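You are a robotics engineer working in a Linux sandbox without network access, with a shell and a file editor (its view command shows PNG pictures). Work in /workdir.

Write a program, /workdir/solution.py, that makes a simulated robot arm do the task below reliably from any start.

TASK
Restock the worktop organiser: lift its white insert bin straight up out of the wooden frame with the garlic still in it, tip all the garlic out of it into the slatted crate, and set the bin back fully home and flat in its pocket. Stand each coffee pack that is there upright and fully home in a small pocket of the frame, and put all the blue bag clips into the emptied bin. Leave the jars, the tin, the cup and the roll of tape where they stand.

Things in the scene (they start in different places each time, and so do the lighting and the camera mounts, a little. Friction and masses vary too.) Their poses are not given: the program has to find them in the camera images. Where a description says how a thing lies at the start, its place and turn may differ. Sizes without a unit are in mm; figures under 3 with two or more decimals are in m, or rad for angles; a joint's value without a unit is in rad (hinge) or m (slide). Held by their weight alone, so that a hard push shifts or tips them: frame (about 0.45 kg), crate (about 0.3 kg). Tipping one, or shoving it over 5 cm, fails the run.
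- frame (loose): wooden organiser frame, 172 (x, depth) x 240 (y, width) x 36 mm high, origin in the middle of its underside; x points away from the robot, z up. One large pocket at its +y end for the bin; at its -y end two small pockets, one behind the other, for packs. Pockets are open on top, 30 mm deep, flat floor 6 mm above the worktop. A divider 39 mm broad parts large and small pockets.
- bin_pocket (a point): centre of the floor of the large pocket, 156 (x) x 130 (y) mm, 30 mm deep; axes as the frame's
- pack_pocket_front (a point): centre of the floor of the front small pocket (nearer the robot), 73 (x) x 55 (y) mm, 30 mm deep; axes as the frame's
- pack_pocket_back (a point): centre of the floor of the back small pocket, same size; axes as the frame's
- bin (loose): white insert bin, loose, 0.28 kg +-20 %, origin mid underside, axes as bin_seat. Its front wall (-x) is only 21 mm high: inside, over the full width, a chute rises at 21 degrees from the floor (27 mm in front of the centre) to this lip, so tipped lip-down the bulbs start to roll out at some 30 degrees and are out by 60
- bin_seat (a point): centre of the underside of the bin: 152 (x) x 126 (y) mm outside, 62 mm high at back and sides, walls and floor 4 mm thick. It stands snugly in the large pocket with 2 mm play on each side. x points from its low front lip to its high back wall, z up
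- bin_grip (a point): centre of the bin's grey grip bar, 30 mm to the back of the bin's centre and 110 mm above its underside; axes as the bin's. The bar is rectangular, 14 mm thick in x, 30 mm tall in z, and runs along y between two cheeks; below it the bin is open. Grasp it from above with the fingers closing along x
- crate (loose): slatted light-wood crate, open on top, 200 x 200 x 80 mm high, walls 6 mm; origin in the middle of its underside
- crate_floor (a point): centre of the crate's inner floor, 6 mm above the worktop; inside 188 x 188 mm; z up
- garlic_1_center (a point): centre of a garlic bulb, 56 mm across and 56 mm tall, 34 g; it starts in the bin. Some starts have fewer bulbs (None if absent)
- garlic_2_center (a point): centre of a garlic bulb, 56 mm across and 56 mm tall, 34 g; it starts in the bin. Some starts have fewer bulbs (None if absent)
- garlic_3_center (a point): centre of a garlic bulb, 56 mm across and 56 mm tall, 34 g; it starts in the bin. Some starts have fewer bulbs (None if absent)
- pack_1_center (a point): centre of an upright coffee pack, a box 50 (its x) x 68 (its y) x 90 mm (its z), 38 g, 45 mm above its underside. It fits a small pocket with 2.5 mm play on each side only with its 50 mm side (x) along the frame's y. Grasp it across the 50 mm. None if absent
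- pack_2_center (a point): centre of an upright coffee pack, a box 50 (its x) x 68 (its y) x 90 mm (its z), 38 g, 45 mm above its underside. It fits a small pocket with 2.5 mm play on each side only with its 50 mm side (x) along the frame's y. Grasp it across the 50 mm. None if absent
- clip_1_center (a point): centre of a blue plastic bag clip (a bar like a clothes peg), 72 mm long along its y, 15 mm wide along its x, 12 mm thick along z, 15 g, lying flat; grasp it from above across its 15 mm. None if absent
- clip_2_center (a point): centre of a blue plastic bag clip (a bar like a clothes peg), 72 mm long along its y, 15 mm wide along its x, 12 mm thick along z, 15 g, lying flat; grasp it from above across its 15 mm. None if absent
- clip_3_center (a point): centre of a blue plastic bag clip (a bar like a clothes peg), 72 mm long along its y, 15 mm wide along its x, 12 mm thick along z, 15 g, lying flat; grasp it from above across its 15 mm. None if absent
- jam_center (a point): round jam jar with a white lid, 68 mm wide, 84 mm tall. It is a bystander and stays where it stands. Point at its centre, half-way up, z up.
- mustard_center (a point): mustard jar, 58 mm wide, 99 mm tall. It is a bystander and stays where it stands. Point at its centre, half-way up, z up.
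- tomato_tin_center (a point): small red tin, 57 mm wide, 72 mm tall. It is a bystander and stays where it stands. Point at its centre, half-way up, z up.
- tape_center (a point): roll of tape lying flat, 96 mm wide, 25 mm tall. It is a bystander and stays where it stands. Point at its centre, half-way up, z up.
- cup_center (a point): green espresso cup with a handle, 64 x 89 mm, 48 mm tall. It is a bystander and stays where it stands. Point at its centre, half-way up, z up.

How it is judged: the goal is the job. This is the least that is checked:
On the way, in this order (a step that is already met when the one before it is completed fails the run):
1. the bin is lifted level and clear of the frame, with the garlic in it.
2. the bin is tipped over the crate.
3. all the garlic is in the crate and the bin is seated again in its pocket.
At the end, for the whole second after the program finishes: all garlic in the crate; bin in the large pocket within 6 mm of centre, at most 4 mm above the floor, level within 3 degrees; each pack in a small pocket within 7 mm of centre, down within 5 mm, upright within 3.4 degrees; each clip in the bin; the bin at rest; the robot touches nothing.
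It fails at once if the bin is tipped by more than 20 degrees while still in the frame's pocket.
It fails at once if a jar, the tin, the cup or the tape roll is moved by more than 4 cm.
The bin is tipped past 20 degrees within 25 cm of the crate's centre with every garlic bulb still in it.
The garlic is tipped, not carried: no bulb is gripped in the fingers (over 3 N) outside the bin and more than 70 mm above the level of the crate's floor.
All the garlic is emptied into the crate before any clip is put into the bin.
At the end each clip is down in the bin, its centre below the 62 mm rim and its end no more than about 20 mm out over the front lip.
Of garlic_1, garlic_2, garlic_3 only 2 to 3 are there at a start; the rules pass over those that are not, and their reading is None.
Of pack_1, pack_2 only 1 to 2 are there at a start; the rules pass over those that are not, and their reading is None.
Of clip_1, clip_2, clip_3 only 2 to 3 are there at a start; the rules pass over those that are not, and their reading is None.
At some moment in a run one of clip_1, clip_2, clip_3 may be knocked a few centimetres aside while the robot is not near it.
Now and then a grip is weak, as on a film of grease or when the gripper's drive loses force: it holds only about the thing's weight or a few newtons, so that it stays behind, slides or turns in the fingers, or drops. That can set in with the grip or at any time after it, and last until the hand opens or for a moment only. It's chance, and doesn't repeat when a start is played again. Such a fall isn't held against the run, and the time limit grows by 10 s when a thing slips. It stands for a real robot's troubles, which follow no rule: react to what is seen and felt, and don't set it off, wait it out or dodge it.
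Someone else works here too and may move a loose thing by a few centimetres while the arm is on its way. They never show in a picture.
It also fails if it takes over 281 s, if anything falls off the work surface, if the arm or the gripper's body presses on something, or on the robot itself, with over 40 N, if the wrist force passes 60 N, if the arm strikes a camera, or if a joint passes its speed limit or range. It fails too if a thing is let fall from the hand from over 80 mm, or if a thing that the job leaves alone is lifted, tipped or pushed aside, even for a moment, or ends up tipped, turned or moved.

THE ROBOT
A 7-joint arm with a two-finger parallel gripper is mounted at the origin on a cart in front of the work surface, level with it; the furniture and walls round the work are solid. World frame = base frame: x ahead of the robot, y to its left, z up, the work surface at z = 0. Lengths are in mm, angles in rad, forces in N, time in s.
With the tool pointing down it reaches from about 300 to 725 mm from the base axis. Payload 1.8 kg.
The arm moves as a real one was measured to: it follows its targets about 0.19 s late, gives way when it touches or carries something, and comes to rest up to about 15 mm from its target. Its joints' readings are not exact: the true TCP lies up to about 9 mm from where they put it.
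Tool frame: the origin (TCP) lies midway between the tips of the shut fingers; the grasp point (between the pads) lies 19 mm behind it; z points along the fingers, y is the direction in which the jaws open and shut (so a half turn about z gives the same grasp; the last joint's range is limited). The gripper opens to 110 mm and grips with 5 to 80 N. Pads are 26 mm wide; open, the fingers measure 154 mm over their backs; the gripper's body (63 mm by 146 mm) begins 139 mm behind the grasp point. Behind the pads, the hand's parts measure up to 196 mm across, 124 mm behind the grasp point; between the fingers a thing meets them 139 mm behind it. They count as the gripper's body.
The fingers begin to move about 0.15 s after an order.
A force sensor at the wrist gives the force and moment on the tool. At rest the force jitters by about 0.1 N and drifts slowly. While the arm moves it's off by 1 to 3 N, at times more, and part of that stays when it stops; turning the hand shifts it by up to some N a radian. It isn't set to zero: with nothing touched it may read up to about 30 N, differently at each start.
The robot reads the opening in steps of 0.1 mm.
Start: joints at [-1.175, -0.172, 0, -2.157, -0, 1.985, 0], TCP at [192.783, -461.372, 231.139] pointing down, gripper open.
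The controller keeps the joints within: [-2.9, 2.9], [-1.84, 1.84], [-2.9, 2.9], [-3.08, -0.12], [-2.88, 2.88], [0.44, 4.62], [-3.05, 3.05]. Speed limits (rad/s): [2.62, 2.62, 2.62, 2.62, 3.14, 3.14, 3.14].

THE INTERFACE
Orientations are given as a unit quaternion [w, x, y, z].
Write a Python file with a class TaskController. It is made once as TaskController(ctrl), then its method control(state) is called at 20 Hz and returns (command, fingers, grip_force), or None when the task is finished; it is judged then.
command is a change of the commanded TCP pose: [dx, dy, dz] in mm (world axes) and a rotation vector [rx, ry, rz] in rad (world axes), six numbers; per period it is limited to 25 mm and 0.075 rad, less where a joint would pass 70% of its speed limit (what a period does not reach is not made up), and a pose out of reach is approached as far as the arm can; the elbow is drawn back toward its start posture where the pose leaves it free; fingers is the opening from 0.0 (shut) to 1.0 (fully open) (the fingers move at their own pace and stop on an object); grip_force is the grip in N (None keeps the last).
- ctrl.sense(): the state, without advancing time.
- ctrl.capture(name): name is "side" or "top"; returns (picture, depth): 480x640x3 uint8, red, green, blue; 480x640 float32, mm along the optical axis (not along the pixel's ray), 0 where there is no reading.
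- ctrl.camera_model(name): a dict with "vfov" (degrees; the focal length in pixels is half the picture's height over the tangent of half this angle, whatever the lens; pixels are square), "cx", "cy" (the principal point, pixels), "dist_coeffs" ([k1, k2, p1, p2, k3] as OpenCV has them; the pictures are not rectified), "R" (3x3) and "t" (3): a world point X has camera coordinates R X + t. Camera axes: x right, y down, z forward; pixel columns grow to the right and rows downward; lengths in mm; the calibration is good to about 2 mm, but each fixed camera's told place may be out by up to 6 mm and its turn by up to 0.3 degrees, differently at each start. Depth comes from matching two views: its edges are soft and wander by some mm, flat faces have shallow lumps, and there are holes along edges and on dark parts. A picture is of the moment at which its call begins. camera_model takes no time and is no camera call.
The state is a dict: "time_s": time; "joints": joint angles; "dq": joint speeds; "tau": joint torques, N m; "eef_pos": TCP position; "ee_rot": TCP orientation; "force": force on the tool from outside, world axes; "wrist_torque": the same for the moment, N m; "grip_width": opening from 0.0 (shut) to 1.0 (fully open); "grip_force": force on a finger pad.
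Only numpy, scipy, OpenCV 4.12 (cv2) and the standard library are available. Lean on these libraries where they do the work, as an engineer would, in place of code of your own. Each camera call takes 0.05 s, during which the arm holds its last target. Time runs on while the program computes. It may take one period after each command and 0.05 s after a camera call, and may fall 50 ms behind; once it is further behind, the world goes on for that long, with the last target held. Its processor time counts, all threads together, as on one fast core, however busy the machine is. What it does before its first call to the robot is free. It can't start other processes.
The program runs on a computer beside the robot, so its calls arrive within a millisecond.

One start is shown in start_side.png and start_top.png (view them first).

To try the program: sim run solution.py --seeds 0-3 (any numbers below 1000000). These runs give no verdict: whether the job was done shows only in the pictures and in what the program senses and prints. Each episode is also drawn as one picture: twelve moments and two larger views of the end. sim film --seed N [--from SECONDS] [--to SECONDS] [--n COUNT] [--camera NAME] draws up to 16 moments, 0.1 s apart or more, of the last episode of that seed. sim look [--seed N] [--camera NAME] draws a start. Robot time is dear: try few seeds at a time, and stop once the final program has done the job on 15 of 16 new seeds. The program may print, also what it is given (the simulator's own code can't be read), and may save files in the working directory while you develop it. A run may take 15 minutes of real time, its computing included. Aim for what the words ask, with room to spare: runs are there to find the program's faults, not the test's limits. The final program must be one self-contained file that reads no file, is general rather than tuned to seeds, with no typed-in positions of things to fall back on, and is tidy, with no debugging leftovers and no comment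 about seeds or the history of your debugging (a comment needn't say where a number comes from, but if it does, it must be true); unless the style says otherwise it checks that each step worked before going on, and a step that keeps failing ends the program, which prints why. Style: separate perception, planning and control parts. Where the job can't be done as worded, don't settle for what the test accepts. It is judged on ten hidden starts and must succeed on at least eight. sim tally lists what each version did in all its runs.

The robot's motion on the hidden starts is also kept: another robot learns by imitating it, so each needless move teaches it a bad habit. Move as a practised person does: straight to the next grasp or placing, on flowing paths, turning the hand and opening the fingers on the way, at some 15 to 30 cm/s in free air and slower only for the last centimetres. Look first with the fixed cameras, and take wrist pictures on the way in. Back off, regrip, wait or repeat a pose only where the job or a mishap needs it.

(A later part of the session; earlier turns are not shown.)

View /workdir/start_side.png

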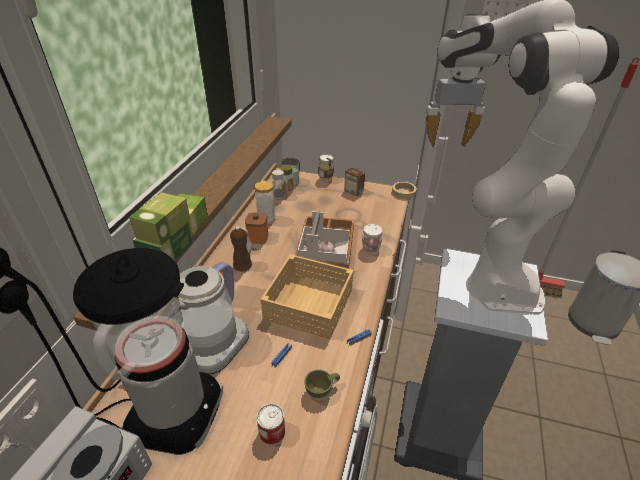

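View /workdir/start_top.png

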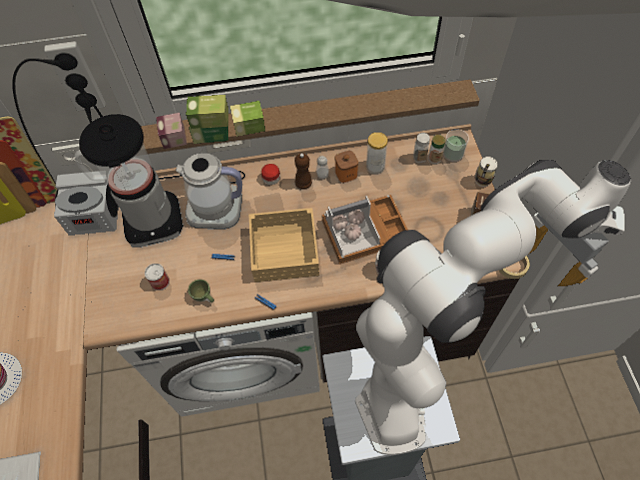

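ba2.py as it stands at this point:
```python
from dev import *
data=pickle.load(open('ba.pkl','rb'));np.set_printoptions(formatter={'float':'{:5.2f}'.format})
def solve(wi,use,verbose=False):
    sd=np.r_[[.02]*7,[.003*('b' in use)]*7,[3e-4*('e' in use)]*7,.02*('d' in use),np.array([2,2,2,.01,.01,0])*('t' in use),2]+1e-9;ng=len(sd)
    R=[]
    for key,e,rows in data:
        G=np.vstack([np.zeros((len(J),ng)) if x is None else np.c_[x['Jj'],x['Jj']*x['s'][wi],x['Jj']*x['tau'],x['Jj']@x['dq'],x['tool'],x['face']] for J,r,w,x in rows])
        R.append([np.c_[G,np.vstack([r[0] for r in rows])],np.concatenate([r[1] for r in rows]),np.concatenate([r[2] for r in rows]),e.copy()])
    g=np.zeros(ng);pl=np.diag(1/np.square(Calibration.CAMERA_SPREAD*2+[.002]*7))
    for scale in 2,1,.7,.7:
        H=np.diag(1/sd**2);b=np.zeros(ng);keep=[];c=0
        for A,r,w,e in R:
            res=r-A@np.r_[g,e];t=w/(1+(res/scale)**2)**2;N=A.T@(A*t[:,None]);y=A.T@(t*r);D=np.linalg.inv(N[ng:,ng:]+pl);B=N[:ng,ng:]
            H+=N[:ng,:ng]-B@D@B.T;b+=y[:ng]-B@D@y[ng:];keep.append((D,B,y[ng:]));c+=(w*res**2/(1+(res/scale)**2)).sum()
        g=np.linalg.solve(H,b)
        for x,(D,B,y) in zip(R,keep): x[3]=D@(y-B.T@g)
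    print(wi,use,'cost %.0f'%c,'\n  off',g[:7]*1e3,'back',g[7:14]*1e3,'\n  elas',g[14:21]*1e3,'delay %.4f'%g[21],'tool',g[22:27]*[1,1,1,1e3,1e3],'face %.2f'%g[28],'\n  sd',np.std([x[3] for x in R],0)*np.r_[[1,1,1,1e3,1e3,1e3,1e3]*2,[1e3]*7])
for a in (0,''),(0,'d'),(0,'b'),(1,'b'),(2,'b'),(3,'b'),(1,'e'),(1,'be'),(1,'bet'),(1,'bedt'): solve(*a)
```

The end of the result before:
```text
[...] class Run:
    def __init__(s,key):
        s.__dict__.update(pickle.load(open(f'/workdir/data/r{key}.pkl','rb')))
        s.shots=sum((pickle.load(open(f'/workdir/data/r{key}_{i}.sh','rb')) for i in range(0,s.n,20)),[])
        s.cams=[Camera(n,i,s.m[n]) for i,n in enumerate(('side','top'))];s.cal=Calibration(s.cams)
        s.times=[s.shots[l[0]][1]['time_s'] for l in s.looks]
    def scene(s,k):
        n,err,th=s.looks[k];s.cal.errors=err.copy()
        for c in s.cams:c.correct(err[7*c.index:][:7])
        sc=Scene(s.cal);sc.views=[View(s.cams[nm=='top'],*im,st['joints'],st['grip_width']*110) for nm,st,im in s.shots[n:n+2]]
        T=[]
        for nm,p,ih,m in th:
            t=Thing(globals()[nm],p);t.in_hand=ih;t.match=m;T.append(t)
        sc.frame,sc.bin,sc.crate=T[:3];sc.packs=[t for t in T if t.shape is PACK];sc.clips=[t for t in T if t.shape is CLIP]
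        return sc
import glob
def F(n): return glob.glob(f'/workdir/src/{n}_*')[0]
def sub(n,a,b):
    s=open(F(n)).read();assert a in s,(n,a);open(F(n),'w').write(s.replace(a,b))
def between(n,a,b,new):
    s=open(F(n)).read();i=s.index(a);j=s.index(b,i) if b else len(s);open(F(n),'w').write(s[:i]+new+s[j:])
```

```bash
cd /workdir && sed -i "s/^for a in .*/for a in (0,''),(0,'t'),(0,'z'): solve(*a)/; s/np.array(\[2,2,2,.01,.01,0\])\*('t' in use)/np.array([2,2,2,.01,.01,0])*('t' in use)+np.array([0,0,5,0,0,0])*('z' in use)/" ba2.py && python ba2.py; ls data/*.pkl | wc -l; du -sh data; cat handfit.py bias.py
```

```text
0  cost 12891 
  off [-1.22  0.05 -1.33 -3.84 21.62 -3.87 -12.49] back [-0.00  0.00 -0.00 -0.00  0.00  0.00 -0.00] 
  elas [ 0.00 -0.00 -0.00  0.00 -0.00  0.00 -0.00] delay -0.0000 tool [-0.00 -0.00 -0.00 -0.00 -0.00] face 0.43 
  sd [ 1.73  2.66  2.29  2.42  1.76  2.13  1.87  2.32  2.15  1.91  1.90  1.77  2.00  1.78  0.72  0.72  0.47  0.75  0.85  0.78  0.76]
0 t cost 12604 
  off [-1.39  3.44 -1.09 -3.88 22.36 -5.14 -12.80] back [-0.00  0.00 -0.00 -0.00  0.00  0.00 -0.00] 
  elas [-0.00 -0.00 -0.00 -0.00  0.00  0.00 -0.00] delay -0.0000 tool [-0.00  0.05 -2.99 -0.09  0.29] face -0.11 
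  sd [ 1.69  2.69  2.22  2.42  1.77  2.12  1.88  2.30  2.24  2.07  1.91  1.83  2.02  1.89  0.58  0.81  0.49  0.71  0.63  0.73  0.88]
0 z cost 12606 
  off [-1.50  3.37 -0.98 -4.00 22.31 -5.00 -12.74] back [-0.00  0.00 -0.00 -0.00  0.00  0.00 -0.00] 
  elas [-0.00 -0.00 -0.00 -0.00  0.00  0.00 -0.00] delay -0.0000 tool [-0.00  0.00 -2.99  0.00  0.00] face -0.09 
  sd [ 1.68  2.68  2.24  2.42  1.76  2.12  1.88  2.30  2.24  2.06  1.91  1.83  2.02  1.89  0.57  0.81  0.48  0.71  0.64  0.73  0.88]
29
2.1G	data
import os;os.environ['OPENBLAS_NUM_THREADS']='1'
from dev import *
import dev
names='bx by bz0 bz1 pad0 pad1 tip back w0 w1 w2 w3'.split()
def hs(opening,p):
    bx,by,z0,z1,p0,p1,tp,bk,w0,w1,w2,w3=p
    edges = chain((-bx, -by, z0), (bx, -by, z0), (bx, by, z0), (-bx, by, z0), (-bx, -by, z0))
    solids = [box((-bx, bx), (-by, by), (z1, z0))]
    for s in -1, 1:
        pad,pad1, tip, back = (s * (opening / 2 + t) for t in (p0,p1, tp, bk))
        edges += chain((-bx, by * s, z0), (-bx, by * s, z1), (bx, by * s, z1), (bx, by * s, z0))
        for side in -1, 1:
            edges += [Edge((w0 * side, pad, 0), (w1 * side, pad1, -110)), Edge((w3 * side, tip, 0), (w2 * side, back, -80))]
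        solids.append(np.vstack([box((-w0, w0), (pad,), (0,)),box((-w3, w3), (tip,), (0,)), box((-w2, w2), (back,), (-80,)),box((-w1, w1), (pad1,), (-110,)),box((-w2, w2), (back,), (-110,))]))
        solids.append(box((-17, 17), (pad, pad + 43 * s), (z0, -110)))
    return edges,solids
p=np.array([25,73,-160,-231,0,0,3,36,7,13,12,7.])
D=[pickle.load(open(f,'rb')) for f in sorted(glob.glob('data/exp2_*'))]
runs=[]
for d in D:
    cams=[Camera(n,i,d['m'][n]) for i,n in enumerate(('side','top'))];cal=Calibration(cams)
    V=[(View(cams[n=='top'],*im,st['joints'],st['grip_width']*110),st) for n,st,im in d['shots']]
    def table(v):
        P,h=v.cloud((330,-480,-20),(740,520,20));P=P[(h[:,0]>8)&(h[:,0]<18)&(h[:,1]>60)&(h[:,1]<125)][::15]
        return Rows(v.camera,P,np.tile(-UP/8,(len(P),1))*-1,P[:,2]/8,np.full(len(P),64/len(P)*2))
    for v,st in V[:2]: cal.absorb([table(v)],np.eye(4),[1e-6]*6)
    for v,st in V:
        P=cal.hand_pose(v.joints)
        if v.camera.index: continue
        P2,sc=search_pose([(v,[])],v.hand_shape,P,twist_grid((12,9),(12,9),(12,9),FIXED,FIXED,FIXED))
        r=EdgeScan(v,v.hand_shape,P2,[],2).rows();r=r._replace(residuals=r.residuals+r.gradients@(P2-P)[:3,3])
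        cal.absorb([r],P,[1,1,1,.003,.003,.003],v.joints)
    runs.append((cams,cal,V))
n=len(p)
for it in range(6):
    JJ=[];RR=[];WW=[];pri=np.zeros(n+19*len(runs));pull=pri.copy();pri[:n]=.3
    for k,(cams,cal,V) in enumerate(runs):
        o=n+19*k;pri[o:o+19]=1/np.square(cal.CAMERA_SPREAD*2+cal.JOINT_SPREAD);pull[o:o+19]=-pri[o:o+19]*cal.errors
        for m,(v,st) in enumerate(V):
            c=o+6*v.camera.index
            if m<8:
                r=table(v);J=np.zeros((len(r.points),len(pri)));J[:,c:c+6]=-twist_jacobian(r.points,r.gradients,v.camera.eye);JJ.append(J);RR.append(r.residuals);WW.append(r.weights)
            if abs(st['dq']).max()>.05: continue
            w=st['grip_width']*110;e,so=hs(w,p);sh=Shape(e,so,4);P=cal.hand_pose(v.joints)
            r=EdgeScan(v,sh,P,[],2.5).rows()
            if not len(r.points): continue
            L=apply(inverse(P),r.points);idx=cKDTree(sh.points).query(L)[1];ed=sh.edge[idx]
            A=np.array([x[0] for x in e],float);B=np.array([x[1] for x in e],float);u=(np.linalg.norm(L-A[ed],axis=1)/np.linalg.norm(B-A,axis=1)[ed])[:,None]
            J=np.zeros((len(L),len(pri)))
            for j in range(n):
                e2=hs(w,p+np.eye(n)[j])[0];dA=np.array([x[0] for x in e2])-A;dB=np.array([x[1] for x in e2])-B
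                J[:,j]=(((1-u)*dA[ed]+u*dB[ed])@P[:3,:3].T*r.gradients).sum(1)
            J[:,c:c+6]=-twist_jacobian(r.points,r.gradients,v.camera.eye)
            J[:,o+12:o+19]=twist_jacobian(r.points,r.gradients,P[:3,3])@kinematics(v.joints)[1]
            JJ.append(J);RR.append(r.residuals);WW.append(r.weights)
    R=np.concatenate(RR);s,I=robust_solve(np.vstack(JJ),R,np.concatenate(WW),np.diag(pri),pull);p+=s[:n]
    for k,(cams,cal,V) in enumerate(runs):
        cal.errors+=s[n+19*k:n+19*k+19]
        for c in cams:c.correct(cal.errors[6*c.index:][:6])
    print(p,np.median(abs(R)))
print(np.sqrt(np.diag(np.linalg.inv(I)))[:n+19]*np.r_[np.ones(n),[1,1,1,1e3,1e3,1e3]*2,[1e3]*7])
t=[]
for cams,cal,V in runs:
    print(cal.errors*np.r_[[1,1,1,1e3,1e3,1e3]*2,[1e3]*7])
    out=[]
    for v,st in V:
        if v.camera.index: continue
        sh=Shape(*hs(st['grip_width']*110,p),4);P=cal.hand_pose(v.joints);f=refine_pose([(v,[])],sh,P,[2,2,2,1e-4,1e-4,1e-4])
        # depth on the body's faces
        Q,h=v.cloud(apply(P,[0,0,-195])-90,apply(P,[0,0,-195])+90);L=apply(inverse(P),Q);k=(abs(L[:,1])<55)&(abs(L[:,2]+195)<22)&(abs(abs(L[:,0])-25)<12)
        out.append((twist_between(P,f.pose)[:3],f[1:],(kinematics(v.joints)[1][:3]@st['dq']).round(),k.sum(),np.median(abs(L[k,0])) if k.sum() else 0,(P-kinematics(v.joints)[0])[:3,3]))
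        if cal is runs[0][1]: t.append(overlay(v,[(sh,P)],apply(P,[0,0,-120]),50,6))
    if cal is runs[0][1] or cal is runs[1][1]:
        for o in out: print('   ',*o)
mosaic(t[2::2],3,'a.png')
from dev import *
import sys
np.set_printoptions(formatter={'float':'{:5.1f}'.format});S=np.array([1,1,1,57.3,57.3,57.3])
for key in sys.argv[2:]:
    r=Run(key);print(key,r.looks[-1][1]*np.r_[[1,1,1,1e3,1e3,1e3,1e3]*2,[1e3]*7])
    for k,tm in enumerate(r.times):
        if tm>float(sys.argv[1]): break
        sc=r.scene(k);F=sc.frame;v=sc.views[0];H=r.cal.hand_pose(v.joints)
        o=['%5.1f'%tm,F.pose[:2,3]]
        for si in sc.sights(F):
            f=refine_pose([si],FRAME,F.pose,ON_WORKTOP/2);o+=[(twist_between(F.pose,f.pose)*S)[[0,1,5]],'%3d'%f.matched]
        f=refine_pose([(v,sc.sights()[0][1][1:])],v.hand_shape,H,[3,3,1e-3,1e-5,1e-5,1e-5]);o+=['H',twist_between(H,f.pose)[:2]]
        for x in [t for t in sc.things() if t.in_hand is not None] or [sc.bin]:
          o+=['bin' if x is sc.bin else 'pck','*' if x.in_hand is not None else ' ']
          for si in sc.sights(x):
            P=sc.pose_in(si[0],x);f=refine_pose([si],x.shape,P,ON_WORKTOP/2);o+=[(twist_between(P,f.pose)*S)[[0,1,5]],'%3d'%f.matched]
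        print(*o)
```

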